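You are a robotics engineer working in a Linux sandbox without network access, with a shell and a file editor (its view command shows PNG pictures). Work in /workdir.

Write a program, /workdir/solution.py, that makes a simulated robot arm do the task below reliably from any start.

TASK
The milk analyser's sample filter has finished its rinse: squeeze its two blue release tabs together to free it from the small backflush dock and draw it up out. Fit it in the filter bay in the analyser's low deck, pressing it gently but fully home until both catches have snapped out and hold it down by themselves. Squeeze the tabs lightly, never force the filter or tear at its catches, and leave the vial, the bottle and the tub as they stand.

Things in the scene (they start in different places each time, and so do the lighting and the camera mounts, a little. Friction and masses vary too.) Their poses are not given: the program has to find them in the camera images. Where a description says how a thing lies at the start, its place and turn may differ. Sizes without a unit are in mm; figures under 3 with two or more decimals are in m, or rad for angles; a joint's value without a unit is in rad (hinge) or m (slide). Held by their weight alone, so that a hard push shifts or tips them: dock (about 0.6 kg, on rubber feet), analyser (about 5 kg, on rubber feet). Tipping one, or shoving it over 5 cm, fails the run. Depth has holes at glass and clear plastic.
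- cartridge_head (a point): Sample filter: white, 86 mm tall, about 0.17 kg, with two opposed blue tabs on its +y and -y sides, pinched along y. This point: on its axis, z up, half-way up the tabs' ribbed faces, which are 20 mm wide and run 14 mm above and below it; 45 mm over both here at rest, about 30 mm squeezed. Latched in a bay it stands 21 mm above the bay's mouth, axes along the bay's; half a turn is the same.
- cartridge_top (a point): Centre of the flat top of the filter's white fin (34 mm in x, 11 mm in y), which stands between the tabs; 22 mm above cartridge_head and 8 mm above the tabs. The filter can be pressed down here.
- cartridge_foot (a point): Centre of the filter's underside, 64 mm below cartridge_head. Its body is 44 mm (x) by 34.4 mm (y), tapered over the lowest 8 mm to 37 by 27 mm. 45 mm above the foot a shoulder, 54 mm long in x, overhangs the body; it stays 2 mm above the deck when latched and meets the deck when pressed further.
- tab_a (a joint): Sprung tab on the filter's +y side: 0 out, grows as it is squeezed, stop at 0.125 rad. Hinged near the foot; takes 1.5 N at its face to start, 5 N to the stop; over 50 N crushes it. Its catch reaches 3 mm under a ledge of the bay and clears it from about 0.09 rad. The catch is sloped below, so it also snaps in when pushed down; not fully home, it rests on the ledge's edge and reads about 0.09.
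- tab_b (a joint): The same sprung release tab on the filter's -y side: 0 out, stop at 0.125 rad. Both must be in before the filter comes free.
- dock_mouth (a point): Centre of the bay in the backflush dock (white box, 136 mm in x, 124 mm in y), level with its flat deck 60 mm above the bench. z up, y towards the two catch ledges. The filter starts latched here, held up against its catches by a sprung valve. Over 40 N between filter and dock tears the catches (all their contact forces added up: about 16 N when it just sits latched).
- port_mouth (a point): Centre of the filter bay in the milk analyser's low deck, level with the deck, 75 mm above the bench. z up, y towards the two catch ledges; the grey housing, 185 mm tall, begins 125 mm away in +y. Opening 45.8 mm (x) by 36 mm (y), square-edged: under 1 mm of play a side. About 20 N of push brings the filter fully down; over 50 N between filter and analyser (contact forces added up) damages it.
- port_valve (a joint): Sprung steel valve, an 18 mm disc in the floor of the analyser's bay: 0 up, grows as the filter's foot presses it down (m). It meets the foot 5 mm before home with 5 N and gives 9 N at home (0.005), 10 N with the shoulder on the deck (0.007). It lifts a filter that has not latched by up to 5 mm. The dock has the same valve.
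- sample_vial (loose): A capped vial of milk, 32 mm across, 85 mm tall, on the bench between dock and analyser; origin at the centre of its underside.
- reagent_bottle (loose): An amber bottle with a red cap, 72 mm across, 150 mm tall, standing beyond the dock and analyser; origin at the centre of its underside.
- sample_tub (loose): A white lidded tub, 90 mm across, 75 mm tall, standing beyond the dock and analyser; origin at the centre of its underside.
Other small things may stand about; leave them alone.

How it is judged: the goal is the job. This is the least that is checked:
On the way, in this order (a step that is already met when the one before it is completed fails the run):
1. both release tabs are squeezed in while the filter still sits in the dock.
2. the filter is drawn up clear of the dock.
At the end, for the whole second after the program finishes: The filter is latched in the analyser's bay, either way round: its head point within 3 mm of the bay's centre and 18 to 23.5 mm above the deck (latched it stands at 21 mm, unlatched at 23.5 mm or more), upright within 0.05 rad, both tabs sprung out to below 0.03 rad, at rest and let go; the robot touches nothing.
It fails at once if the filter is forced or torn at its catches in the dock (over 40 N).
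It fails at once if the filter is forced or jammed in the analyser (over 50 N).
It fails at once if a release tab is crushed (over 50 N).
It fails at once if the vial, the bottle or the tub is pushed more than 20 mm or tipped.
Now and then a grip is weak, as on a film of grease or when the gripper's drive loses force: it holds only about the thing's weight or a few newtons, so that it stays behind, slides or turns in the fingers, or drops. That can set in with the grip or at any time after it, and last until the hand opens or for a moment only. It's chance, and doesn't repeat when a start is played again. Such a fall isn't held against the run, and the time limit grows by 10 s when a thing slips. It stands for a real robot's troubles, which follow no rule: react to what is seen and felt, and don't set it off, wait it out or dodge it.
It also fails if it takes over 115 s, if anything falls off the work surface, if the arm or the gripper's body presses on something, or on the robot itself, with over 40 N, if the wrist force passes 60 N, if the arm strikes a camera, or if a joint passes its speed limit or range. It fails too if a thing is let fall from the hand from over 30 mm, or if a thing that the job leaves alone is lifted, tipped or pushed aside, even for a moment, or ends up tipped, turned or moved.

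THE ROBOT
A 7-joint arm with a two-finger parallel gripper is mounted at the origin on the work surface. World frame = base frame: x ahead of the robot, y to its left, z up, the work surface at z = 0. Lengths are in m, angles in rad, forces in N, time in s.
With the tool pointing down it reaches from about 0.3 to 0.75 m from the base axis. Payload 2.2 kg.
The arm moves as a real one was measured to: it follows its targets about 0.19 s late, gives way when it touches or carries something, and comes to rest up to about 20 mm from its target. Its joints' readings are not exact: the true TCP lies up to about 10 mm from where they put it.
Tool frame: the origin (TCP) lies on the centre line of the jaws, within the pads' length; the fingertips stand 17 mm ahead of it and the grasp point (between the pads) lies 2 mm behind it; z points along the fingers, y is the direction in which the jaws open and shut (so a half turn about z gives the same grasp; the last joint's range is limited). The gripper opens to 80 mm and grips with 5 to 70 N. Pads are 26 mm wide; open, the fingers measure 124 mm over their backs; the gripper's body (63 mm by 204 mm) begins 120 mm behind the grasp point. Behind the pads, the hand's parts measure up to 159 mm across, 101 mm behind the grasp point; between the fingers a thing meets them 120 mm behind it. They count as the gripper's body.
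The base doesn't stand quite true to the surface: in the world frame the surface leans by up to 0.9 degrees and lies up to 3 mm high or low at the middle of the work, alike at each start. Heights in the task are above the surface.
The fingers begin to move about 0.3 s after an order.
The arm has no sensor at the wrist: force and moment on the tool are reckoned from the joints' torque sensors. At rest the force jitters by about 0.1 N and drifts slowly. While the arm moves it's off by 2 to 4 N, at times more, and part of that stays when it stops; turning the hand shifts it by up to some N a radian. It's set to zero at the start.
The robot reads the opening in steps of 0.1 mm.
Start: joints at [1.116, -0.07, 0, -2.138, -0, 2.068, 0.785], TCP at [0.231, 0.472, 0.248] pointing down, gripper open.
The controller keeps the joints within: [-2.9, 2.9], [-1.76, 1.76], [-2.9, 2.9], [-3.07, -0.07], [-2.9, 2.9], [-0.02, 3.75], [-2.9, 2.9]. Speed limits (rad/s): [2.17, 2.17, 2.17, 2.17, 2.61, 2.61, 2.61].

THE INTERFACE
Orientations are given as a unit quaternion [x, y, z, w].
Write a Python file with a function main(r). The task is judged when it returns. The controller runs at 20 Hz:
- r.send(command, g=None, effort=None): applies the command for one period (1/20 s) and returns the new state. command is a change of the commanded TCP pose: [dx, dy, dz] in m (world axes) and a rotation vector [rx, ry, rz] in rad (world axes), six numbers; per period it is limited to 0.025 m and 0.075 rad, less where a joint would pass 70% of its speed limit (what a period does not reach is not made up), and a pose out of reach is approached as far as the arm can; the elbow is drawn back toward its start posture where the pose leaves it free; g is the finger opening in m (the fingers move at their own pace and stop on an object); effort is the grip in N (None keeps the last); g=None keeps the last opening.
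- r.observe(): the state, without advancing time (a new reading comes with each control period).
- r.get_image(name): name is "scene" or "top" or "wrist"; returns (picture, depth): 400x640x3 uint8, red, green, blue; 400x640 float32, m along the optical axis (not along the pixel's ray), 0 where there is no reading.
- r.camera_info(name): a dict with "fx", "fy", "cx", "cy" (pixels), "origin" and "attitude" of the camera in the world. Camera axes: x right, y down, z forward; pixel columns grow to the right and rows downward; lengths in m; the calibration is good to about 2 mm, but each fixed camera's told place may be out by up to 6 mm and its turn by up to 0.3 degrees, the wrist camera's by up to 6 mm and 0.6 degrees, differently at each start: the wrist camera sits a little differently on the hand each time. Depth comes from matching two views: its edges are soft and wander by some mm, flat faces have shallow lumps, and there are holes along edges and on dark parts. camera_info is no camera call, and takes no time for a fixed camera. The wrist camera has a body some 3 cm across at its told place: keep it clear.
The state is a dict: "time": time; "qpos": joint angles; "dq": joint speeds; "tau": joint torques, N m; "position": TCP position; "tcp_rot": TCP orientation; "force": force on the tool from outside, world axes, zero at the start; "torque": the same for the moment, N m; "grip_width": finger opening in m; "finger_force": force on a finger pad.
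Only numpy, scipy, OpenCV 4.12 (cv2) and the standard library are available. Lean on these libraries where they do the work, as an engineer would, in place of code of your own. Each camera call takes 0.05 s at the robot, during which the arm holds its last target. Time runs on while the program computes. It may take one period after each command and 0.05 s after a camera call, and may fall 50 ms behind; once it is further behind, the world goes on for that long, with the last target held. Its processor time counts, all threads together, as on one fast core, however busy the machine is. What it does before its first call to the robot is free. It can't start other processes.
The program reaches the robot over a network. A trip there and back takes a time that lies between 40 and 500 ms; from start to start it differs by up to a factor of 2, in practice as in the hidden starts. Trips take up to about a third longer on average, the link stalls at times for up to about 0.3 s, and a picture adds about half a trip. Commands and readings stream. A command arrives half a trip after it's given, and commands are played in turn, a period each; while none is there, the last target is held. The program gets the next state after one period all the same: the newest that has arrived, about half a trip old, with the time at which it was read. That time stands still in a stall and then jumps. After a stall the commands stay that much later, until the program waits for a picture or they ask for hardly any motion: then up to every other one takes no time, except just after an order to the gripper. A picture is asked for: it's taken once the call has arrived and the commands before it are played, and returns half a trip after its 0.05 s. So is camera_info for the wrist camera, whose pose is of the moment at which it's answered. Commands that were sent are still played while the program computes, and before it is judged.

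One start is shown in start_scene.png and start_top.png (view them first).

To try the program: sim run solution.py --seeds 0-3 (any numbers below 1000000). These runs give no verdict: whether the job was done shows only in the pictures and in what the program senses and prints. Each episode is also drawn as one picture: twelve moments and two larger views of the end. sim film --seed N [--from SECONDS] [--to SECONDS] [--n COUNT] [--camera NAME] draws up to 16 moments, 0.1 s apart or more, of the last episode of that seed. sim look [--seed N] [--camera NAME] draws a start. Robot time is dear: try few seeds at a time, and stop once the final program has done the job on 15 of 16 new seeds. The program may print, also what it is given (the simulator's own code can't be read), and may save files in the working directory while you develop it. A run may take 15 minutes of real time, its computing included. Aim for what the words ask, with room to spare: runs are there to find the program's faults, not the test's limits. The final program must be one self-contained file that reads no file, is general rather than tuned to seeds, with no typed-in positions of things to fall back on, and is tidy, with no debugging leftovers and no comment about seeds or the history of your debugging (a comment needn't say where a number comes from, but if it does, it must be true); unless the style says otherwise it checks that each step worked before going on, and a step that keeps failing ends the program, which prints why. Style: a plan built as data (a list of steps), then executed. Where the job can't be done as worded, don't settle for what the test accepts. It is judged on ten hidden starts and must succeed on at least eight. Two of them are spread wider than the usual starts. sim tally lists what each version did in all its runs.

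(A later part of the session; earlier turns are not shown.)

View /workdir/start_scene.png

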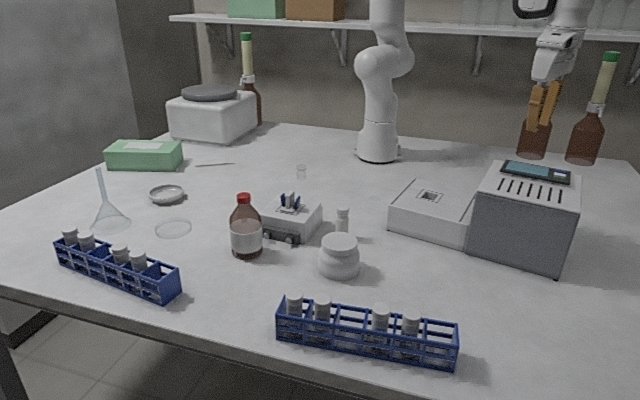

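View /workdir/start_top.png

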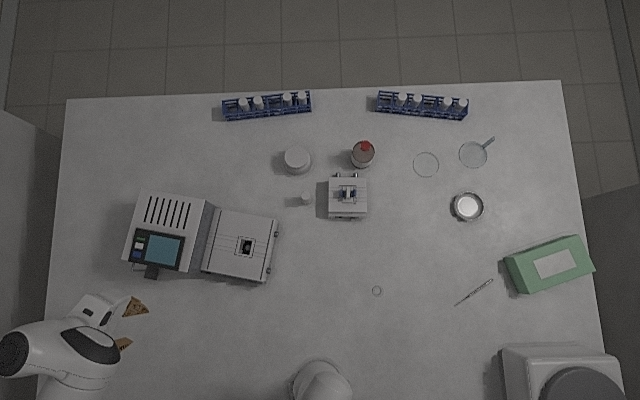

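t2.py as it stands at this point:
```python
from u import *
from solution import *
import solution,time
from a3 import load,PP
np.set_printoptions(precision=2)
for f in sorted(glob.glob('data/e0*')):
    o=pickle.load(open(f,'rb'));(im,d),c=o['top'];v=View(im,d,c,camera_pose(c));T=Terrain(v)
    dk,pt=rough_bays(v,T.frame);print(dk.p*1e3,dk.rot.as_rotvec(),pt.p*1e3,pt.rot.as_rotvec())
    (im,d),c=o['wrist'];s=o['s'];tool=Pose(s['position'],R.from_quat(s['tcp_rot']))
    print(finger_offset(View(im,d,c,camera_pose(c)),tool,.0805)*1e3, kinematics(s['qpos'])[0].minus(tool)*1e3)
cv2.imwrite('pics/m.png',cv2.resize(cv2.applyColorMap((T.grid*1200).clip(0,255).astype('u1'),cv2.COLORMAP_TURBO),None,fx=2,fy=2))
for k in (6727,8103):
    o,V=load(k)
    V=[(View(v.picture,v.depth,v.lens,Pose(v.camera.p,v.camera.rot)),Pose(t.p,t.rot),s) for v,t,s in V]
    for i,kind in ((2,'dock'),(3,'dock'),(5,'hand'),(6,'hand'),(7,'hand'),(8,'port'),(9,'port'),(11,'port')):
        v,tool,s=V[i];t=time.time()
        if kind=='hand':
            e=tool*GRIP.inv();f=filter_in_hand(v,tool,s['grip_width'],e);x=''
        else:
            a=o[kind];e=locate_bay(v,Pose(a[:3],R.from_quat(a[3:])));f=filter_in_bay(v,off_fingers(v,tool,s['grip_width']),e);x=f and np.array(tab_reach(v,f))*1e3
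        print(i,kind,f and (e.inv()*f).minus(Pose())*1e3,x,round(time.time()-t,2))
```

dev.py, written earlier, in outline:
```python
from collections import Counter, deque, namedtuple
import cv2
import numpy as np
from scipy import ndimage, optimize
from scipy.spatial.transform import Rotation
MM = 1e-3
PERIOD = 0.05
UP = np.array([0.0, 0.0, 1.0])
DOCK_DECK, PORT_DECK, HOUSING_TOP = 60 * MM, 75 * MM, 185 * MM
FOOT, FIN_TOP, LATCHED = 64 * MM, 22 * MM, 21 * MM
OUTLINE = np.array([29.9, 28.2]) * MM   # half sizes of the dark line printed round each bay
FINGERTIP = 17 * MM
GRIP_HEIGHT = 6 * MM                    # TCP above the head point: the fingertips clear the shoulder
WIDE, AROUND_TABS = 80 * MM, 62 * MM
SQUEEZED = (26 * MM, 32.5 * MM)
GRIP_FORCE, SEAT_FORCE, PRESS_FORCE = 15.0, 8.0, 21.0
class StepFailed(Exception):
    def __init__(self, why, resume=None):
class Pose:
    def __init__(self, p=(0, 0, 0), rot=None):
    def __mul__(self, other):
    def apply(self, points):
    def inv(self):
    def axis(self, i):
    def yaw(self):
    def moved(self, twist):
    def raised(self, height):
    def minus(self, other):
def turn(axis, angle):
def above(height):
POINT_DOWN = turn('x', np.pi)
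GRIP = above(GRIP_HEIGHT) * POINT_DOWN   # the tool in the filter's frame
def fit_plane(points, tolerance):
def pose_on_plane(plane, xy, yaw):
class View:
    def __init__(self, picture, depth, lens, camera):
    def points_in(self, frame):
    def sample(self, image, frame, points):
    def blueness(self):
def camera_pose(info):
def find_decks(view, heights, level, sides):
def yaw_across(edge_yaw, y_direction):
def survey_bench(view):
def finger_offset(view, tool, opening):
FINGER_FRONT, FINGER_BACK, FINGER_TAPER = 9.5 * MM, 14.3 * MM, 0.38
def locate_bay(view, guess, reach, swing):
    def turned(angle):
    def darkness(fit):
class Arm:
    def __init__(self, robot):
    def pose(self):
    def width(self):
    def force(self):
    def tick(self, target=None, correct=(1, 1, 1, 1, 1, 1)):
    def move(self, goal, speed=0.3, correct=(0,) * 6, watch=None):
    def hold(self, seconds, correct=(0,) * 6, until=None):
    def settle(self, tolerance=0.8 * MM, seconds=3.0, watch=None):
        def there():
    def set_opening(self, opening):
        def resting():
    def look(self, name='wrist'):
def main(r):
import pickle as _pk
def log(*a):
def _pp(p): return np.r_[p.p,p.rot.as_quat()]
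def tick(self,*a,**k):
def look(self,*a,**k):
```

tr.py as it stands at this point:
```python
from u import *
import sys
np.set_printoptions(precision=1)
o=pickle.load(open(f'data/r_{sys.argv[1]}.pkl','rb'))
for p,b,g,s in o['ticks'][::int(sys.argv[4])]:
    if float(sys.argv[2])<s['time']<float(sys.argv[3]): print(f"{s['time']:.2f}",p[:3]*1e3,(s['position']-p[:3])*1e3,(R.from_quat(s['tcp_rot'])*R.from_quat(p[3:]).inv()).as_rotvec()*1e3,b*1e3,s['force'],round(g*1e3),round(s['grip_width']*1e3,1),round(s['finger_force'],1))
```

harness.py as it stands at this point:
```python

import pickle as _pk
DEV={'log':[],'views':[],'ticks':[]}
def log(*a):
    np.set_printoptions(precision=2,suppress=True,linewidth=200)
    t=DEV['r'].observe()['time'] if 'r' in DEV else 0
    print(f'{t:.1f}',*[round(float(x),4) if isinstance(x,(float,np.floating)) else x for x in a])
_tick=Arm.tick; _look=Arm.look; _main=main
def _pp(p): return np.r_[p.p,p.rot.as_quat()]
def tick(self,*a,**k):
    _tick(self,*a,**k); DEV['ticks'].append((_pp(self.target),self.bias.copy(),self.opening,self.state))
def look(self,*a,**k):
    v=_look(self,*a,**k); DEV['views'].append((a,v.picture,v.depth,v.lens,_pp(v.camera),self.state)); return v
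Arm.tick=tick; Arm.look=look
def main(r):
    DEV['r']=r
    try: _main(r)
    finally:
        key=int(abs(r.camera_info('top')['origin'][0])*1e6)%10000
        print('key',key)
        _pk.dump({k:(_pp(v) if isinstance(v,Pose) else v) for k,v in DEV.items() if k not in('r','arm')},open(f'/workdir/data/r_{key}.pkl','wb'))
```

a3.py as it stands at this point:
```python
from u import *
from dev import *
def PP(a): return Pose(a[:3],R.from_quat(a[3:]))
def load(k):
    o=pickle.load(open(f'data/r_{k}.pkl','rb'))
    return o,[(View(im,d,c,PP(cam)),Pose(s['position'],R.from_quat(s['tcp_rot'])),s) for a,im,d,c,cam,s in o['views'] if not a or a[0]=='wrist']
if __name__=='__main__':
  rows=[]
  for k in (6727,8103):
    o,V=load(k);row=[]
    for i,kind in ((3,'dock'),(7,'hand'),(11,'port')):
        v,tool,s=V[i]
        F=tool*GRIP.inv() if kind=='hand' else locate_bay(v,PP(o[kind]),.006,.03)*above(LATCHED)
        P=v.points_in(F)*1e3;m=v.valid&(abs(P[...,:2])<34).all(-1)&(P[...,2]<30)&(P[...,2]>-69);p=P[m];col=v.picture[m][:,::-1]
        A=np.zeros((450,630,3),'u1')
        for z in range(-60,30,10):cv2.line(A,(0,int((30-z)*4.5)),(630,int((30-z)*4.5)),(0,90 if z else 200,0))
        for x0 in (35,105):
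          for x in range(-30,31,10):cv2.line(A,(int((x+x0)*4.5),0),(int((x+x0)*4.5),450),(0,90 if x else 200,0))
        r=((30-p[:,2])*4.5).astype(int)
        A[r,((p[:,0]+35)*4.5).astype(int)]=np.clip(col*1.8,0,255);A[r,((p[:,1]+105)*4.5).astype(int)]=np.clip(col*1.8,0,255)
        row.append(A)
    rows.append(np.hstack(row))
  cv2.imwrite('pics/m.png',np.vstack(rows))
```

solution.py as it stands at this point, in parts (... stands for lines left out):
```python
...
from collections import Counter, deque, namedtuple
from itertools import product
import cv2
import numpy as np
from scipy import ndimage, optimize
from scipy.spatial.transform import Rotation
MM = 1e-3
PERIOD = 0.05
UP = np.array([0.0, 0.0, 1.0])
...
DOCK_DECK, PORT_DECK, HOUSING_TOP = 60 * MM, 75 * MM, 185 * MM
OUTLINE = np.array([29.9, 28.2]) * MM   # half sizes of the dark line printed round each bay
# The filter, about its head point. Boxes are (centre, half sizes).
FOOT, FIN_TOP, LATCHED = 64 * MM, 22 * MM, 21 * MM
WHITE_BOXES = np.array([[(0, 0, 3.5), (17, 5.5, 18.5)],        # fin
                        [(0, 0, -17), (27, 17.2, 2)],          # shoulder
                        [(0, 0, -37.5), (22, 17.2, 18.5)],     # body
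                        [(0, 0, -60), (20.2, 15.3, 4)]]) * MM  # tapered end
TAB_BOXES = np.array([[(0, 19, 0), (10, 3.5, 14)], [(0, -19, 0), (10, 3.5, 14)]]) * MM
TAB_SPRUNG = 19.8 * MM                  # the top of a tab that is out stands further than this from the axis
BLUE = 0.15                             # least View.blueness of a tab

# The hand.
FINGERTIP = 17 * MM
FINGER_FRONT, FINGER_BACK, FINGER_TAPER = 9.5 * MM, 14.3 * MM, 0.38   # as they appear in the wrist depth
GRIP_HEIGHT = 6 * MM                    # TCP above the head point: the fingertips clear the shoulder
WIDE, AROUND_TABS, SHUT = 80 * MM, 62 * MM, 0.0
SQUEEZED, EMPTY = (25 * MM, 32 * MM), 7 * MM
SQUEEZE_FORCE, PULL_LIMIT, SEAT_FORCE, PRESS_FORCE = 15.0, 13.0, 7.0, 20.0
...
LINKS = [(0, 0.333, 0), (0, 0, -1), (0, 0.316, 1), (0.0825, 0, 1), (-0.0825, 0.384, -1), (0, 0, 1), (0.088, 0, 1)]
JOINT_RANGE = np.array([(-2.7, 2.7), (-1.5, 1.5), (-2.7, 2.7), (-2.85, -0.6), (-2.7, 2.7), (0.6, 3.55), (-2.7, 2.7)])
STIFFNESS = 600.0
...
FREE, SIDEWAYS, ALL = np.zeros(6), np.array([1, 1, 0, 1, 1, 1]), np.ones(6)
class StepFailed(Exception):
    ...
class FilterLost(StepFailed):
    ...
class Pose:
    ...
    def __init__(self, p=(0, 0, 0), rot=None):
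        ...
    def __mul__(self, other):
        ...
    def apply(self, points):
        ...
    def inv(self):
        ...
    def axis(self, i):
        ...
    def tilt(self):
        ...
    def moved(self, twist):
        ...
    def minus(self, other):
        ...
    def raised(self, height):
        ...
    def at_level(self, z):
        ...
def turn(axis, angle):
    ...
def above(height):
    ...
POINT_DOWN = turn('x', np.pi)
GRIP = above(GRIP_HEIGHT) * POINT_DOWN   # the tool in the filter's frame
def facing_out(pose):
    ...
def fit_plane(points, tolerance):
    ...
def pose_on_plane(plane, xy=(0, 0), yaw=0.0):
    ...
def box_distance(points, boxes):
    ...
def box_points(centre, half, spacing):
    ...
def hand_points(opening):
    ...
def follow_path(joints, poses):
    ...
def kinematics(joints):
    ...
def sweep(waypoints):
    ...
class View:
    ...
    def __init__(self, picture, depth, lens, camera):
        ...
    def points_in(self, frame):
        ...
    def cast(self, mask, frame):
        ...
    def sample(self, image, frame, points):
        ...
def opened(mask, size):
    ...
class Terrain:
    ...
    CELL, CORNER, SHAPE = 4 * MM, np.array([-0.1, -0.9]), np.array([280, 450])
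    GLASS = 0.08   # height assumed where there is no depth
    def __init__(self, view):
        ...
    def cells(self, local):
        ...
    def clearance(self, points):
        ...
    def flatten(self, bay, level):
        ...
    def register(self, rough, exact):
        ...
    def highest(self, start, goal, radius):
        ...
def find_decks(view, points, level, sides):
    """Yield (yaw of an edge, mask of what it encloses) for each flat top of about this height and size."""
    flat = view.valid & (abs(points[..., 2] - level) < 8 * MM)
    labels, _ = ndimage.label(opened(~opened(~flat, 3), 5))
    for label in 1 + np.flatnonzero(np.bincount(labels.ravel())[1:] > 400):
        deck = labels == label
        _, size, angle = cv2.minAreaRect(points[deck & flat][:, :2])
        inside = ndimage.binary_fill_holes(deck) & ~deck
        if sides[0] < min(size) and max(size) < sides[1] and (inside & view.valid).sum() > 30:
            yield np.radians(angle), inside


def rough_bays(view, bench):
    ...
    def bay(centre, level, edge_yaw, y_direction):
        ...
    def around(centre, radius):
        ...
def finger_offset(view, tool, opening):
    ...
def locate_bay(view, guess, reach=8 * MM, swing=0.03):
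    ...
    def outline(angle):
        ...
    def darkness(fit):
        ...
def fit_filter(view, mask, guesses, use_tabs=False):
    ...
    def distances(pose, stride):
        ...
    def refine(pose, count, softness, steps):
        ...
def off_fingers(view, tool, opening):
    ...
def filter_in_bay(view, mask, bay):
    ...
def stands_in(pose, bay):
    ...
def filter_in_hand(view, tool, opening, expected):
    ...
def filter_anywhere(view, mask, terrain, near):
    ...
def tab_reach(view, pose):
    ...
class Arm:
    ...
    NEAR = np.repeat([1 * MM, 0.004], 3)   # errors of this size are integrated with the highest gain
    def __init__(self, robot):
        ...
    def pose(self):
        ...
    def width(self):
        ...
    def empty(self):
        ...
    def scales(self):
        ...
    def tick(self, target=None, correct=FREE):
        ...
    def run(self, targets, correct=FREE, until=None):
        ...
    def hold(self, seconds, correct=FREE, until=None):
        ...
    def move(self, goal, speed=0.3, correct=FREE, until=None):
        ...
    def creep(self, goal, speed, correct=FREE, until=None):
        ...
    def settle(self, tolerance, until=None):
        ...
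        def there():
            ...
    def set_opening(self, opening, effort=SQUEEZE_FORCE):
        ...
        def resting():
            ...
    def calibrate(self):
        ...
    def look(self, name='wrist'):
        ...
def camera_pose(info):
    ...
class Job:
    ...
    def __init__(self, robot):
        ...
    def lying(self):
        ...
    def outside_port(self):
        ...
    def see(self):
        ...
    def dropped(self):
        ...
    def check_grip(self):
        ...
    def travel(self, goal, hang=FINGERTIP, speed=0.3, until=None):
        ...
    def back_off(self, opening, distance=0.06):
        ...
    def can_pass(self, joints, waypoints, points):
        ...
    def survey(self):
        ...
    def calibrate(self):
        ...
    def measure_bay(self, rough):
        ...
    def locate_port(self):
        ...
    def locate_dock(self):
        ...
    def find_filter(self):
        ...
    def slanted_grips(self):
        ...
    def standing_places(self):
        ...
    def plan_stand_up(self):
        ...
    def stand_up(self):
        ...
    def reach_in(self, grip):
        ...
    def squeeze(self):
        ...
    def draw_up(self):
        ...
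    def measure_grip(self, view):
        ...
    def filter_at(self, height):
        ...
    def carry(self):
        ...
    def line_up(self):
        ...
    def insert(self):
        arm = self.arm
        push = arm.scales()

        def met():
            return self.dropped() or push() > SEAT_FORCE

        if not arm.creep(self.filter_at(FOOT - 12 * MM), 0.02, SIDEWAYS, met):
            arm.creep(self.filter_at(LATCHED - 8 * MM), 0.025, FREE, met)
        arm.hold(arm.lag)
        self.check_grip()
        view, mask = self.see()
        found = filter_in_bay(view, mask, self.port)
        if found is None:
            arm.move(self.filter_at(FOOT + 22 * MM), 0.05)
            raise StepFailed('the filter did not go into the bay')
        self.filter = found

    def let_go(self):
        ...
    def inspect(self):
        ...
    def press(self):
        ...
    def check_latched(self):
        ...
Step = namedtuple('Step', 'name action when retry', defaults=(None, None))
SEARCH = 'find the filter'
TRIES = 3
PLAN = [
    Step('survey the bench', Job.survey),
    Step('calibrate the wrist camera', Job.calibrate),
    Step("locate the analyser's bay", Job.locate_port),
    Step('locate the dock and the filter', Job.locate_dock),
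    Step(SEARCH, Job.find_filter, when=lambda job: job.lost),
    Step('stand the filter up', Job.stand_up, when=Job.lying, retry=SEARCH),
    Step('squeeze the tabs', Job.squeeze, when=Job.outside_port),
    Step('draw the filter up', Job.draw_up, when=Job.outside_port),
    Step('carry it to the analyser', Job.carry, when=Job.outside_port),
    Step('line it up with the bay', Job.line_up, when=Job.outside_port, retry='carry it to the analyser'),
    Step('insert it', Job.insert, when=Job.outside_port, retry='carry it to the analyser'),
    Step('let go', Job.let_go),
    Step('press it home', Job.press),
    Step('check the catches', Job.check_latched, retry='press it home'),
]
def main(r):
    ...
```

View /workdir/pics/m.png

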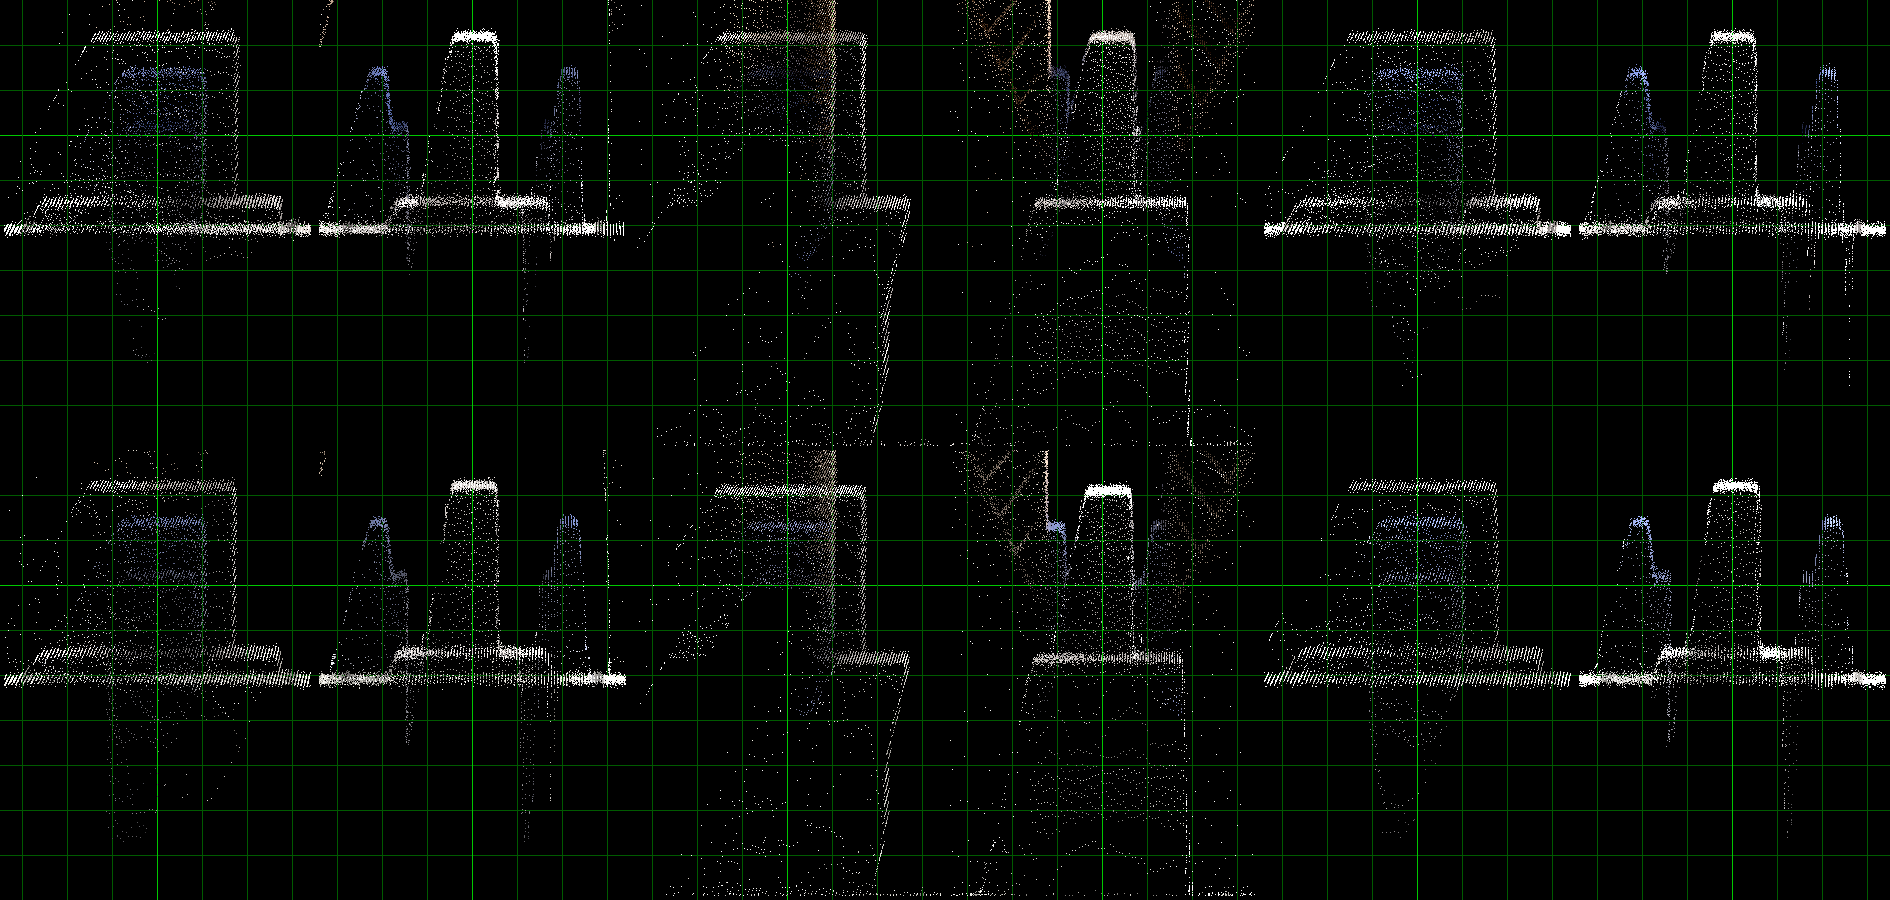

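```bash
cd /workdir; python3 - <<'E'
s=open('/workdir/solution.py').read()
s=s.replace("cv2.minAreaRect(points[deck & flat][:, :2])","cv2.minAreaRect(points[deck & flat][:, :2].astype(np.float32))")
s=s.replace("""22 * MM), 0.05)
            raise""","""22 * MM), 0.05)
            arm.hold(arm.lag)
            self.check_grip()
            raise""")
open('/workdir/solution.py','w').write(s)
E
python3 t2.py
```

View /workdir/pics/m.png

```text
[ 586.16 -293.21   57.95] [ 0.01 -0.01 -0.49] [628.05 204.    78.78] [ 0.01 -0.01  0.25]
[-1.14  1.43 -1.05] [ 0.  -0.   0.   0.   0.   0.4]
[ 440.98 -372.32   58.23] [ 0.01 -0.01  0.06] [575.42  77.6   77.27] [ 0.01 -0.01  0.02]
[ 2.38 -0.26 -0.76] [ 0.  -0.  -0.   0.   0.   0.4]
[ 519.64 -262.67   51.56] [ 0.01 -0.01  0.44] [522.44 225.13  72.8 ] [ 0.01 -0.01 -0.06]
[-0.54 -4.28 -0.35] [ 0.  -0.   0.   0.   0.   0.4]
[ 425.46 -171.63   60.04] [ 0.01 -0.01 -0.38] [623.8  202.17  81.48] [ 0.01 -0.01  0.  ]
[-2.75  0.5   0.21] [ 0.  -0.  -0.   0.   0.   0.4]
2 dock [ 0.11  0.05 21.01  1.81 -7.29 -3.43] [21.72 20.53] 0.11
3 dock [ 0.55 -0.1  21.08  1.4  -2.39 -1.35] [21.68 20.66] 0.1
5 hand [-0.    1.71 -0.18  3.89 -5.83 -9.06]  0.08
6 hand [ -0.09   1.86  -0.1    4.14  -5.25 -17.86]  0.08
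7 hand [ -0.13   1.67  -0.14   1.88  -4.52 -12.44]  0.09
8 port [ -0.02   0.85  23.91   3.23  -5.97 -14.67] [11.18 10.74] 0.1
9 port [-0.27 -0.14 24.73  6.23 -6.04 -8.94] [15.46 14.21] 0.09
11 port [-0.09 -0.36 21.09  4.82 -3.36 -9.43] [21.55 20.64] 0.1
2 dock [  0.03   0.11  21.12   2.45   1.41 -14.81] [21.41 20.75] 0.1
3 dock [ 0.05 -0.01 21.05  5.43  0.21  7.19] [21.44 20.55] 0.1
5 hand [  0.03   1.27  -1.19   7.18  -0.24 -14.62]  0.09
6 hand [-0.07  1.09 -1.14  7.76  0.36 -5.19]  0.08
7 hand [ -0.07   1.13  -1.16   6.37  -1.12 -12.88]  0.09
8 port [ 1.58  0.88 21.18  8.79 30.98 -1.72] [10.74 11.12] 0.11
9 port [ -0.14   0.4   27.32   1.1   -0.09 -13.98] [15.22 14.43] 0.11
11 port [ 0.41  0.43 21.    1.67  5.23 -9.35] [21.5 20.7] 0.11
```

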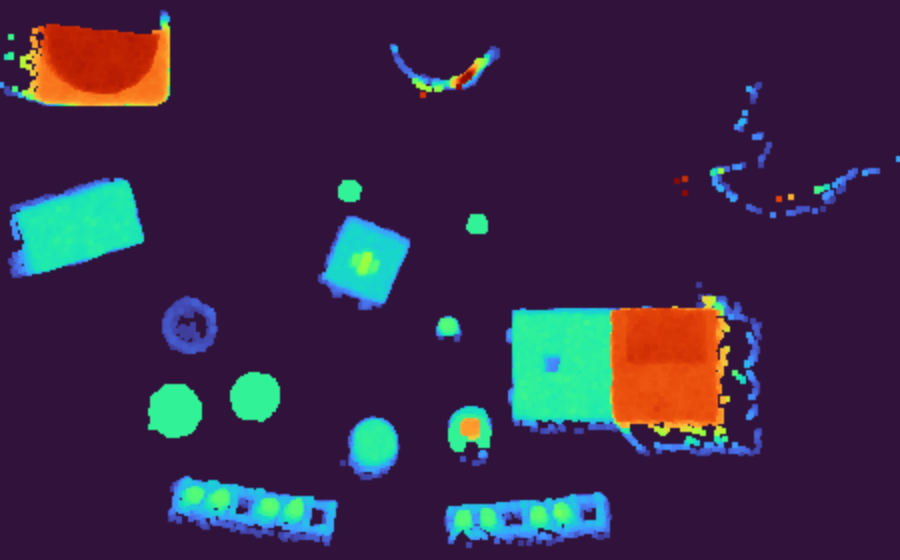

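```bash
cd /workdir; sed -i 's/^TAB_SPRUNG = 19.8/TAB_SPRUNG = 19.4/' solution.py
cat > harness.py <<'E'

import pickle as _pk
DEV={'views':[],'ticks':[]}
def log(*a):
    np.set_printoptions(precision=1,suppress=True,linewidth=200)
    print('      #',*[round(float(x),3) if isinstance(x,(float,np.floating)) else x for x in a])
_tick=Arm.tick; _look=Arm.look; _main=main; _fo=finger_offset; _settle=Arm.settle; _mg=Job.measure_grip; _ji=Job.__init__; _ff=Job.find_filter
def _pp(p): return np.r_[p.p,p.rot.as_quat()]
def tick(self,*a,**k):
    if 'hook' in DEV: DEV['hook'](self)
    _tick(self,*a,**k); DEV['ticks'].append((_pp(self.target),self.bias.copy(),self.opening,self.state))
def look(self,*a,**k):
    v=_look(self,*a,**k); DEV['views'].append((a,v.picture,v.depth,v.lens,_pp(v.camera),self.state)); return v
def finger_offset(*a):
    o=_fo(*a); log('off',o*1e3,'lag',DEV['job'].arm.lag); return o
def settle(self,tol,*a):
    t=self.state['time']; _settle(self,tol,*a)
    if self.state['time']-t>3.5: log('slow settle',self.state['time']-t,self.target.minus(self.pose)*1e3)
def mg(self,v):
    ok=_mg(self,v); log('held',ok,(GRIP*self.held).minus(Pose())*1e3,self.arm.width*1e3); return ok
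def ji(self,r): _ji(self,r); DEV['job']=self
def ff(self):
    _ff(self); log('found',self.filter.p*1e3,self.filter.rot.as_matrix()[2]*100)
Arm.tick=tick; Arm.look=look; Arm.settle=settle; Job.measure_grip=mg; Job.__init__=ji; Job.find_filter=ff
PLAN[:]=[s._replace(action=ff) if s.action is _ff else s for s in PLAN]
def main(r):
    try: _main(r)
    finally:
        key=int(abs(r.camera_info('top')['origin'][0])*1e6)%10000
        j=DEV['job']; print('key',key)
        out=dict(views=DEV['views'],ticks=DEV['ticks'],**{k:_pp(getattr(j,k)) for k in('dock','port','filter') if getattr(j,k)})
        _pk.dump(out,open(f'/workdir/data/r_{key}.pkl','wb'))
E
cp dev.py dev0.py; sed -i 's/from dev import/from solution import/' a3.py
cat solution.py harness.py > dev.py; sim run dev.py --seeds 2-5
```

```text
seed 2: ran (50.55 s, 0.88 s of it while the program computed)
  peaks (forces smoothed over 0.04 s; joint_speed as a share of its limit): {'wrist_N': 21.88, 'joint_speed': 0.28}
  printed:
      0.0 s  survey the bench
      0.3 s  calibrate the wrist camera
          # off [-2.8  0.5  2.1] lag 0.523
      1.1 s  locate the analyser's bay
      5.6 s  locate the dock and the filter
      9.2 s  squeeze the tabs
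     16.3 s  draw the filter up
          # held True [-0.7 -0.6  1.5 -1.2 -4.3 -3.5] 27.468
     19.4 s  carry it to the analyser
     23.5 s  line it up with the bay
          # held True [-0.6 -0.5  1.5 -2.8 -5.4 -0.8] 27.468
          # slow settle 4.317 [-0.4  0.6 -0.5  2.   0.9 -4.6]
     29.1 s  insert it
     32.5 s  let go
     34.5 s  press it home
      pressed with 21 N
     48.0 s  check the catches
      latched: head 21.1 mm above the deck, tabs at 21.1 and 20.4 mm
    Done.
    key 9296
seed 3: ran (54.98 s, 0.78 s of it while the program computed)
  peaks (forces smoothed over 0.04 s; joint_speed as a share of its limit): {'wrist_N': 19.76, 'joint_speed': 0.23}
  printed:
      0.0 s  survey the bench
      0.3 s  calibrate the wrist camera
          # off [ 2.4 -0.3 -2.1] lag 0.523
      1.1 s  locate the analyser's bay
      5.8 s  locate the dock and the filter
      9.8 s  squeeze the tabs
     18.0 s  draw the filter up
          # held True [ -0.7  -0.2  -0.1  -3.4  -6.5 -14.3] 27.359
     21.1 s  carry it to the analyser
          # slow settle 4.167 [-2.4 -0.1 -1.  -0.8  1.9  6.3]
     28.9 s  line it up with the bay
          # held True [ -0.7  -0.1  -0.2   2.2  -6.6 -17.1] 27.359
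     33.4 s  insert it
     36.9 s  let go
     38.9 s  press it home
      pressed with 20 N
     52.4 s  check the catches
      latched: head 21.0 mm above the deck, tabs at 21.4 and 20.9 mm
    Done.
    key 3391
seed 4: ran (48.17 s, 0.97 s of it while the program computed)
  peaks (forces smoothed over 0.04 s; joint_speed as a share of its limit): {'wrist_N': 20.03, 'joint_speed': 0.18}
  printed:
      0.0 s  survey the bench
      0.3 s  calibrate the wrist camera
          # off [ 3.2 -0.1  4.2] lag 0.5
      1.1 s  locate the analyser's bay
      4.7 s  locate the dock and the filter
      8.4 s  squeeze the tabs
     16.0 s  draw the filter up
          # held True [-0.9 -0.1 -0.5  0.8 -7.  -8.5] 27.468
     18.8 s  carry it to the analyser
          # slow settle 4.492 [-2.8 -1.5 -0.5 -3.3  7.8  2.7]
     26.9 s  line it up with the bay
          # held True [-0.8 -0.2 -0.4 -2.1 -4.8 -7.9] 27.468
     30.1 s  insert it
     33.5 s  let go
     35.4 s  press it home
      pressed with 20 N
     45.8 s  check the catches
      latched: head 21.1 mm above the deck, tabs at 21.7 and 20.6 mm
    Done.
    key 640
seed 5: ran (46.1 s, 0.9 s of it while the program computed)
  peaks (forces smoothed over 0.04 s; joint_speed as a share of its limit): {'wrist_N': 21.89, 'joint_speed': 0.22}
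  printed:
      0.0 s  survey the bench
      0.6 s  calibrate the wrist camera
          # off [6.2 0.9 3.1] lag 0.473
      1.3 s  locate the analyser's bay
      5.5 s  locate the dock and the filter
      9.1 s  squeeze the tabs
     15.1 s  draw the filter up
          # held True [-3.4 -0.4  0.8  8.1  7.1 -7.1] 27.468
     17.9 s  carry it to the analyser
     23.3 s  line it up with the bay
          # held True [-3.5 -0.4  0.9  9.9  7.3 -7. ] 27.468
     27.1 s  insert it
     30.5 s  let go
     32.4 s  press it home
      pressed with 21 N
     43.7 s  check the catches
      latched: head 21.0 mm above the deck, tabs at 21.4 and 20.9 mm
    Done.
    key 9980
seed 2 drawn, picture: /workdir/pics/film_12_2.png
seed 3 drawn, picture: /workdir/pics/film_12_3.png
seed 4 drawn, picture: /workdir/pics/film_12_4.png
seed 5 drawn, picture: /workdir/pics/film_12_5.png
4 run
```

```bash
cd /workdir; python3 tr.py 9980 9 18 6; echo; python3 tr.py 3391 23.5 29 6; echo;  python3 tr.py 3391 37 52 7
```

```text
9.43 [ 604.8 -324.3  135.1] [3.2 9.7 8.3] [ 37.7   8.6 -38.7] [ 6.3 -2.5  0.  17.   3.8  6.8] [ 2.6 -0.8  1.1] 62 80.0 0.0
9.72 [ 605.2 -326.4  131.8] [ 2.3 11.4 11.3] [ 41.   14.3 -42.9] [ 4.7 -3.9  0.   9.7  5.5 11.3] [ 3.1 -0.4  0.9] 62 80.0 0.0
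10.03 [ 605.2 -326.4  131.8] [1.3 3.3 1.8] [ 25.4  17.1 -10.8] [ 3.8 -5.9 -0.2  0.7  0.9 17.5] [ 3.  -1.2  0.2] 62 64.3 0.0
10.82 [ 605.2 -326.4  131.6] [ 2.8 -2.9 -2.3] [5.1 9.3 6.8] [ 3.1 -6.5 -0.4 -5.9 -4.8 19.9] [ 2.6 -0.7  1.6] 62 62.0 0.0
11.12 [ 605.3 -326.4  124.5] [ 3.  -2.9  4.7] [5.5 8.  5.7] [ 2.  -5.3 -0.4 -8.7 -8.6 16.6] [ 2.6 -0.8  1. ] 62 62.0 0.0
11.43 [ 605.4 -326.4  111.1] [ 2.8 -2.7 14.6] [4.8 4.  5.2] [  0.8  -4.2  -0.4 -11.1 -12.   13. ] [ 2.9 -0.3  0.8] 62 62.0 0.0
11.71 [ 605.4 -326.3   97.2] [ 0.5 -1.2 19.1] [3.6 0.1 5.8] [ -0.1  -3.3  -0.4 -12.2 -14.3   8.9] [ 2.7 -1.3  1.6] 62 62.0 0.0
12.03 [ 605.5 -326.3   88.7] [-2.6  1.  15. ] [ 1.7 -2.9  8.2] [  0.3  -3.2  -0.4 -12.5 -14.2   4.5] [ 3.2 -1.4  1.2] 62 62.0 0.0
12.32 [ 605.5 -326.3   88. ] [-3.5  1.9  4.1] [ 0.1 -2.5 11.7] [  1.4  -4.   -0.4 -12.3 -12.7  -0. ] [ 1.8 -2.   0.5] 62 62.0 0.0
12.61 [ 605.5 -326.3   88. ] [-3.5  1.8  0.2] [-0.3 -1.1  9.7] [  2.7  -4.8  -0.5 -12.1 -11.6  -4.5] [ 2.  -1.6  1.4] 62 62.0 0.0
12.92 [ 605.5 -326.3   88. ] [-3.6  1.8  0.1] [-0.6 -0.6  5.3] [  4.   -5.7  -0.6 -11.9 -11.   -8.1] [ 2.  -1.3  1.7] 62 62.0 0.0
13.19 [ 605.5 -326.3   88. ] [-3.7  1.7 -0. ] [-0.7 -0.4  1.6] [  5.3  -6.5  -0.6 -11.4 -10.7 -10.3] [ 2.3 -1.6  0.9] 62 62.0 0.0
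13.53 [ 605.5 -326.3   88. ] [-2.7  1.1  0.2] [-1.4 -1.8 -1.5] [  6.6  -7.2  -0.7 -10.9 -10.2 -10.4] [ 2.1 -1.6 -0.6] 62 62.0 0.0
13.81 [ 605.5 -326.3   88. ] [-1.1  0.1  0. ] [-2.2 -3.5 -2.5] [ 7.5 -7.6 -0.8 -9.8 -8.6 -9. ] [ 2.9 -0.9 -0.5] 62 62.0 0.0
14.12 [ 605.5 -326.3   88. ] [ 0.7 -1.  -0.3] [-3.  -5.3 -1.7] [ 7.7 -7.6 -0.8 -9.3 -7.8 -8.5] [ 1.9 -1.   0.8] 0 62.0 0.0
14.43 [ 605.5 -326.3   88. ] [ 2.  -1.5 -0.6] [-3.6 -6.4 -0.6] [ 7.7 -7.6 -0.8 -9.3 -7.8 -8.5] [ 1.8 -0.9 -0.2] 0 62.0 0.0
14.70 [ 605.5 -326.3   88. ] [ 3.5  1.  -0.7] [-1.3 -7.7  1. ] [ 7.7 -7.6 -0.8 -9.3 -7.8 -8.5] [ 1.4 -1.6  2. ] 0 43.1 2.5
15.01 [ 605.5 -326.3   88. ] [4.6 0.2 1. ] [-2.6 -9.3  0.8] [ 7.7 -7.6 -0.8 -9.3 -7.8 -8.5] [-1.5  1.6  6.3] 0 27.5 15.1
15.26 [ 605.3 -326.2   95. ] [ 4.7  0.1 -6. ] [-2.1 -9.5  0.6] [ 7.7 -7.6 -0.8 -9.3 -7.8 -8.5] [-1.8  1.8  6.3] 0 27.5 15.1
15.62 [ 605.1 -326.   105.5] [  5.   -0.1 -16.3] [-1.3 -9.6  0.5] [ 7.7 -7.6 -0.8 -9.3 -7.8 -8.5] [-1.6  1.9  4.9] 0 27.5 15.1
15.93 [ 604.9 -325.8  116. ] [  5.3  -0.4 -22.8] [-0.1 -7.1  0.5] [ 7.7 -7.6 -0.8 -9.3 -7.8 -8.5] [-0.1  0.9 -1.7] 0 27.5 15.0
16.21 [ 604.7 -325.7  126.5] [  5.6  -0.6 -32.1] [ 0.3 -5.4  0.9] [ 7.7 -7.6 -0.8 -9.3 -7.8 -8.5] [ 1.   0.2 -3.5] 0 27.5 15.0
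16.52 [ 604.4 -325.5  137. ] [  6.1  -1.1 -33.1] [ 1.1 -4.   0.8] [ 7.7 -7.6 -0.8 -9.3 -7.8 -8.5] [ 1.4 -0.6 -2.6] 0 27.5 15.0
16.82 [ 604.2 -325.4  147.5] [  6.5  -1.6 -32.1] [ 0.4 -5.4  0.8] [ 7.7 -7.6 -0.8 -9.3 -7.8 -8.5] [-0.4 -0.8 -1.6] 0 27.5 15.0
17.10 [ 604.  -325.2  158. ] [  7.1  -2.4 -32.4] [-1.1 -6.8  0.8] [ 7.7 -7.6 -0.8 -9.3 -7.8 -8.5] [ 1.5 -0.9 -1.7] 0 27.5 15.0
17.42 [ 604.  -325.2  158. ] [ 10.2  -5.8 -18.3] [ -8.1 -17.1  -0.1] [ 7.7 -7.6 -0.8 -9.3 -7.8 -8.5] [ 1.9 -1.4 -2.4] 0 27.5 15.0

23.56 [547.8 -26.9 188.5] [ -24.4 -110.5   -9.5] [ 1.2  8.5 23.4] [  6.7 -10.6  -2.6 -17.3  -5.6  -2.8] [ 0.4 -2.4 -3.2] 0 27.4 15.0
23.86 [565.   26.8 188.5] [-27.6 -95.5  -8.8] [-4.1  9.9 21.2] [  6.7 -10.6  -2.6 -17.3  -5.6  -2.8] [-0.4 -2.2 -3.9] 0 27.4 15.0
24.09 [576.7  63.5 188.5] [-27.7 -85.2  -5.4] [-9.9  1.7 19.3] [  6.7 -10.6  -2.6 -17.3  -5.6  -2.8] [-0.1 -1.2 -3.4] 0 27.4 15.0
24.47 [581.   77.  188.5] [-11.6 -41.1  -6.5] [-8.5 -8.4 11.5] [  6.7 -10.6  -2.6 -17.3  -5.6  -2.8] [ 0.4 -2.5 -3.4] 0 27.4 15.0
24.69 [581.   77.  171.5] [ -2.5 -17.4   9.4] [ -5.4 -13.4   8.4] [  7.4  -8.4  -2.6 -14.4  -1.7  -5.9] [-0.7 -2.2 -2.9] 0 27.4 15.0
25.07 [581.   77.  171.5] [ 0.8 -6.9  4.1] [-3.8 -6.1  4.6] [  7.1  -6.4  -2.6 -12.4   2.7  -8.9] [ 0.2 -1.1 -0.9] 0 27.4 15.0
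25.37 [581.   77.  171.5] [-1.8 -7.2 -8.2] [-5.5 14.3  1.4] [  7.4  -4.4  -2.  -10.    1.1 -10.6] [ 0.8 -2.1 -2.5] 0 27.4 15.0
25.66 [581.   77.  171.5] [-0.4 -5.8 -7.4] [-8.4 11.6  0.9] [  8.   -2.5   0.1  -7.1  -3.4 -11.2] [-0.4 -1.8 -2.8] 0 27.4 15.0
25.93 [581.   77.  171.5] [ 0.5 -4.9 -6.7] [-11.1   9.4   1.4] [  8.1  -0.9   2.1  -3.6  -7.2 -11.7] [ 0.1 -2.  -2.8] 0 27.4 15.0
26.26 [581.   77.  171.5] [ 1.8 -4.1 -5.5] [-13.9   6.4   2.7] [  7.5   0.5   3.9   0.6 -10.4 -12.8] [-0.7 -1.3 -3.8] 0 27.4 15.0
26.56 [581.   77.  171.5] [ 2.5 -3.4 -4.9] [-14.8   4.8   2.8] [  6.7   1.7   5.4   5.3 -13.1 -14.6] [-0.  -1.4 -3.7] 0 27.4 15.0
26.83 [581.   77.  171.5] [ 2.6 -2.  -4.7] [-11.6   4.8  -0.3] [  5.7   2.7   6.9   9.8 -15.6 -15.5] [-0.1 -2.2 -3.7] 0 27.4 15.0
27.14 [581.   77.  171.5] [ 2.6 -0.7 -4.4] [-7.5  4.9 -4.4] [  4.8   3.4   8.3  13.4 -18.1 -14.2] [ 0.6 -2.8 -3.4] 0 27.4 15.0
27.47 [581.   77.  171.5] [ 3.   0.6 -2.3] [-3.5  1.9 -8.6] [  3.8   3.6   9.5  16.2 -20.3 -11.6] [-0.9 -2.  -4.5] 0 27.4 15.0
27.71 [581.   77.  171.5] [ 3.4  1.3 -0.7] [ -1.3  -0.3 -11. ] [  2.7   3.   10.2  17.6 -20.7  -7.9] [ 0.3 -3.1 -4.8] 0 27.4 15.0
28.06 [581.   77.  171.5] [3.8 1.6 1.1] [  0.8  -3.1 -14.1] [  1.6   2.4  10.1  17.7 -19.8  -3.7] [-0.9 -2.8 -3.9] 0 27.4 15.0
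28.37 [581.   77.  171.5] [4.  1.3 1.9] [  1.6  -4.4 -13.4] [  0.3   1.7   9.4  17.  -17.7   1. ] [ 0.2 -2.4 -3.9] 0 27.4 15.0
28.61 [581.   77.  171.5] [3.4 0.7 1.6] [  1.4  -3.5 -10.1] [ -0.9   1.1   8.7  16.1 -15.4   5.1] [ 1.  -1.5 -3.9] 0 27.4 15.0

37.37 [581.4  76.3  98.1] [ 1.6  0.5 11.7] [-0.2  8.9 -0.2] [ 10.2  -1.2   3.9  -6.8 -15.8   7.4] [-2.7 -1.4  4.2] 62 27.4 15.0
37.69 [581.4  76.3  98.1] [ 1.9  0.7 11.6] [-0.1  7.8  0.1] [ 10.2  -1.2   3.9  -6.8 -15.8   7.4] [-0.8 -2.  -0.2] 62 35.9 0.0
38.06 [581.4  76.3  98.1] [4.4 0.5 4.3] [ 0.5  3.  -0.8] [ 10.2  -1.2   3.9  -6.8 -15.8   7.4] [-1.3 -1.2 -0.2] 62 61.8 0.0
38.43 [581.4  76.3 109.4] [ 4.5  0.6 -7. ] [ 0.5  2.5 -0.7] [ 10.2  -1.2   3.9  -6.8 -15.8   7.4] [-0.7 -2.2 -0.2] 62 62.0 0.0
38.78 [581.4  76.3 144.9] [  4.8   0.6 -42.2] [ 0.5  1.9 -0.7] [ 10.2  -1.2   3.9  -6.8 -15.8   7.4] [-1.5 -2.1 -0.3] 62 62.0 0.0
39.11 [579.4  76.  164.8] [ 14.2   1.9 -43.9] [  0.6 -14.4  13.1] [ 10.2  -1.2   3.9  -6.8 -15.8   7.4] [ 0.8 -1.9 -2.6] 62 62.0 0.0
39.47 [578.9  75.9 168.9] [ 14.8   1.8 -19.2] [  0.  -20.5  16.4] [ 10.2  -1.2   3.9  -6.8 -15.8   7.4] [ 0.3 -1.3 -2.6] 62 62.0 0.0
40.36 [578.9  75.9 168.9] [12.9  0.4 -1.5] [ -0.3 -25.1  14.6] [ 10.2  -1.2   3.9  -6.8 -15.8   7.4] [-0.6 -1.9 -1.8] 0 62.0 0.0
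40.71 [578.9  75.9 168.9] [12.9  0.4 -1.5] [ -0.3 -25.1  14.7] [ 10.2  -1.2   3.9  -6.8 -15.8   7.4] [-0.6 -1.9 -1.8] 0 62.0 0.0
41.07 [578.9  75.9 168.9] [12.9  0.4 -1.5] [ -0.3 -25.1  14.7] [ 10.2  -1.2   3.9  -6.8 -15.8   7.4] [-0.6 -1.9 -1.7] 0 42.2 0.0
41.42 [578.9  75.9 168.9] [12.9  0.4 -1.5] [ -0.3 -25.1  14.7] [ 10.2  -1.2   3.9  -6.8 -15.8   7.4] [-0.6 -2.  -1.8] 0 7.2 0.0
41.73 [578.9  75.9 168.9] [12.9  0.4 -1.5] [ -0.3 -25.1  14.7] [ 10.2  -1.2   3.9  -6.8 -15.8   7.4] [-0.6 -1.9 -1.8] 0 0.4 0.0
42.08 [579.7  76.  160.4] [12.1  0.3  7. ] [ -0.1 -24.8  11.1] [ 7.6 -1.4  3.9 -6.6 -7.5  1.9] [-0.7 -2.  -1.8] 0 0.4 0.0
42.45 [580.7  76.1 150.2] [10.2  0.1 16.8] [ -0.3 -21.5   6.8] [ 5.1 -1.6  3.9 -6.3  0.6 -3.5] [ 0.4 -0.8 -2.4] 0 0.4 0.0
42.83 [580.7  76.1 150. ] [ 5.4 -0.6  8.5] [-2.2 -5.4  6.5] [ 2.6 -1.6  3.9 -5.5  6.6 -7.9] [ 1.3 -1.5 -0.2] 0 0.4 0.0
43.17 [580.7  76.1 150. ] [ 3.8 -1.   3.5] [-3.2  3.1  5.1] [  1.   -1.    3.3  -3.7   7.2 -11.2] [ 0.4 -1.3 -0.6] 0 0.4 0.0
43.48 [580.7  76.1 150. ] [ 3.3 -1.1  3.2] [-3.3  3.9  2.3] [ -0.4  -0.3   1.9  -1.5   5.  -13.7] [ 0.5 -1.4 -0.2] 0 0.4 0.0
43.87 [580.7  76.1 150. ] [ 1.3 -1.2  1.3] [-3.8  8.2 -0.8] [ -1.5   0.4   0.9   0.8   1.9 -14.3] [-0.3 -1.1 -0.7] 0 0.4 0.0
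44.23 [580.7  76.1 150. ] [-0.7 -1.1 -0.5] [-4.3 12.3 -1.9] [ -1.8   1.1   0.6   3.4  -2.3 -13.3] [ 0.3 -0.9 -0.6] 0 0.4 0.0
44.54 [580.7  76.1 150. ] [-2.  -1.  -1.7] [-4.6 14.9 -1.5] [ -1.1   1.8   1.2   6.2  -7.5 -12.2] [-0.  -1.2 -0.6] 0 0.4 0.0
44.92 [580.7  76.1 150. ] [-1.9 -0.7 -2. ] [-4.5 13.9 -1.1] [ -0.1   2.4   2.1   9.1 -13.2 -11.3] [-0.4 -1.3 -1. ] 0 0.4 0.0
45.23 [580.7  76.1 150. ] [-0.6 -0.5 -1.8] [-3.8  9.1 -0.9] [  0.7   2.8   3.   11.8 -18.  -10.6] [ 0.2 -1.9 -1.6] 0 0.4 0.0
45.54 [580.7  76.1 145. ] [ 0.6 -0.3  3.5] [-3.2  4.5 -0.9] [  0.7   2.9   3.3  13.3 -20.2 -10.2] [-0.3 -1.  -1.7] 0 0.4 0.0
45.93 [580.8  76.1 138. ] [ 1.5 -0.2 10.1] [-2.5 -0.4 -0.9] [  0.3   3.    3.3  14.3 -20.9  -9.9] [-0.1 -1.3 -1.2] 0 0.4 0.0
46.31 [580.8  76.1 131. ] [-0.6 -0.4 11.9] [-1.8 -3.1 -1.1] [  0.1   3.1   3.3  15.  -20.3  -9.6] [ 0.4 -1.4 -0.5] 0 0.4 0.0
46.67 [580.9  76.1 124. ] [-1.  -0.3 17.2] [-0.9 -5.6 -1.6] [  0.4   3.2   3.3  15.5 -19.   -9.2] [-0.1 -2.6  5. ] 0 0.4 2.5
46.98 [581.   76.2 117.1] [-0.5 -0.1 23.5] [ 0.3 -9.4 -2.1] [  0.7   3.3   3.3  15.6 -17.3  -8.5] [-0.7 -2.1  7.1] 0 0.4 3.6
47.37 [581.   76.2 110.1] [-0.8 -0.1 28.5] [  1.2 -13.2  -2.5] [  0.9   3.3   3.3  15.4 -15.   -7.8] [-2.1 -2.9  7.9] 0 0.4 4.3
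47.70 [581.1  76.2 103.1] [-1.3  0.1 31.4] [  2.2 -13.8  -2.9] [  1.2   3.3   3.3  14.8 -12.3  -6.9] [-1.6 -2.5 10.4] 0 0.4 5.5
48.05 [581.1  76.2 100.1] [-1.5  0.2 33.8] [  2.3 -13.1  -3. ] [  1.3   3.3   3.3  14.5 -11.2  -6.5] [-3.2 -2.  14. ] 0 0.4 7.3
48.39 [581.1  76.2 100.1] [-1.8  0.2 33.4] [  2.2 -12.4  -3. ] [  1.3   3.3   3.3  14.5 -11.2  -6.5] [-3.4 -1.8 15.8] 0 0.4 8.3
48.77 [581.1  76.2  97.4] [-1.8  0.2 36.1] [  2.2 -12.4  -3. ] [  1.3   3.3   3.3  14.5 -11.2  -6.5] [-3.4 -1.8 15.9] 0 0.4 8.3
49.11 [581.2  76.2  96.1] [-1.9  0.1 37.4] [  2.2 -12.3  -3. ] [  1.3   3.3   3.3  14.5 -11.2  -6.5] [-3.7 -1.7 16.6] 0 0.4 8.8
49.46 [581.1  76.2  97.8] [-1.9  0.1 35.5] [  2.2 -12.4  -3. ] [  1.3   3.3   3.3  14.5 -11.2  -6.5] [-4.3 -2.3 18.4] 0 0.4 9.5
49.77 [580.4  76.1 122.7] [-1.2  0.2 10.6] [  2.2 -12.4  -3. ] [  1.3   3.3   3.3  14.5 -11.2  -6.5] [-4.2 -2.4 18.4] 0 0.4 9.5
50.16 [579.5  76.  155.8] [  0.    0.4 -21.7] [  2.4 -13.8  -3. ] [  1.3   3.3   3.3  14.5 -11.2  -6.5] [-3.9 -2.2  8.5] 0 0.4 4.9
50.46 [579.1  76.  169.1] [  2.3   0.7 -28.6] [  3.  -19.4  -3. ] [  1.3   3.3   3.3  14.5 -11.2  -6.5] [ 0.1 -1.7 -2.6] 0 0.4 0.0
50.85 [579.1  76.  169.1] [ 4.7  0.9 -5.1] [  3.1 -23.2  -3. ] [  1.3   3.3   3.3  14.5 -11.2  -6.5] [-0.7 -1.6 -2.1] 80 0.4 0.0
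51.20 [579.1  76.  169.1] [ 4.1  0.8 -2.4] [  3.  -23.   -3.1] [  1.3   3.3   3.3  14.5 -11.2  -6.5] [ 0.6 -1.8 -1.4] 80 0.4 0.0
51.56 [579.1  76.  169.1] [ 4.   0.8 -2.4] [  3.  -22.9  -3.1] [  1.3   3.3   3.3  14.5 -11.2  -6.5] [ 0.6 -1.5 -1.8] 80 22.0 0.0
51.89 [579.1  76.  169.1] [ 4.   0.8 -2.4] [  3.  -22.9  -3.1] [  1.3   3.3   3.3  14.5 -11.2  -6.5] [ 0.4 -1.7 -1.9] 80 55.3 0.0
```

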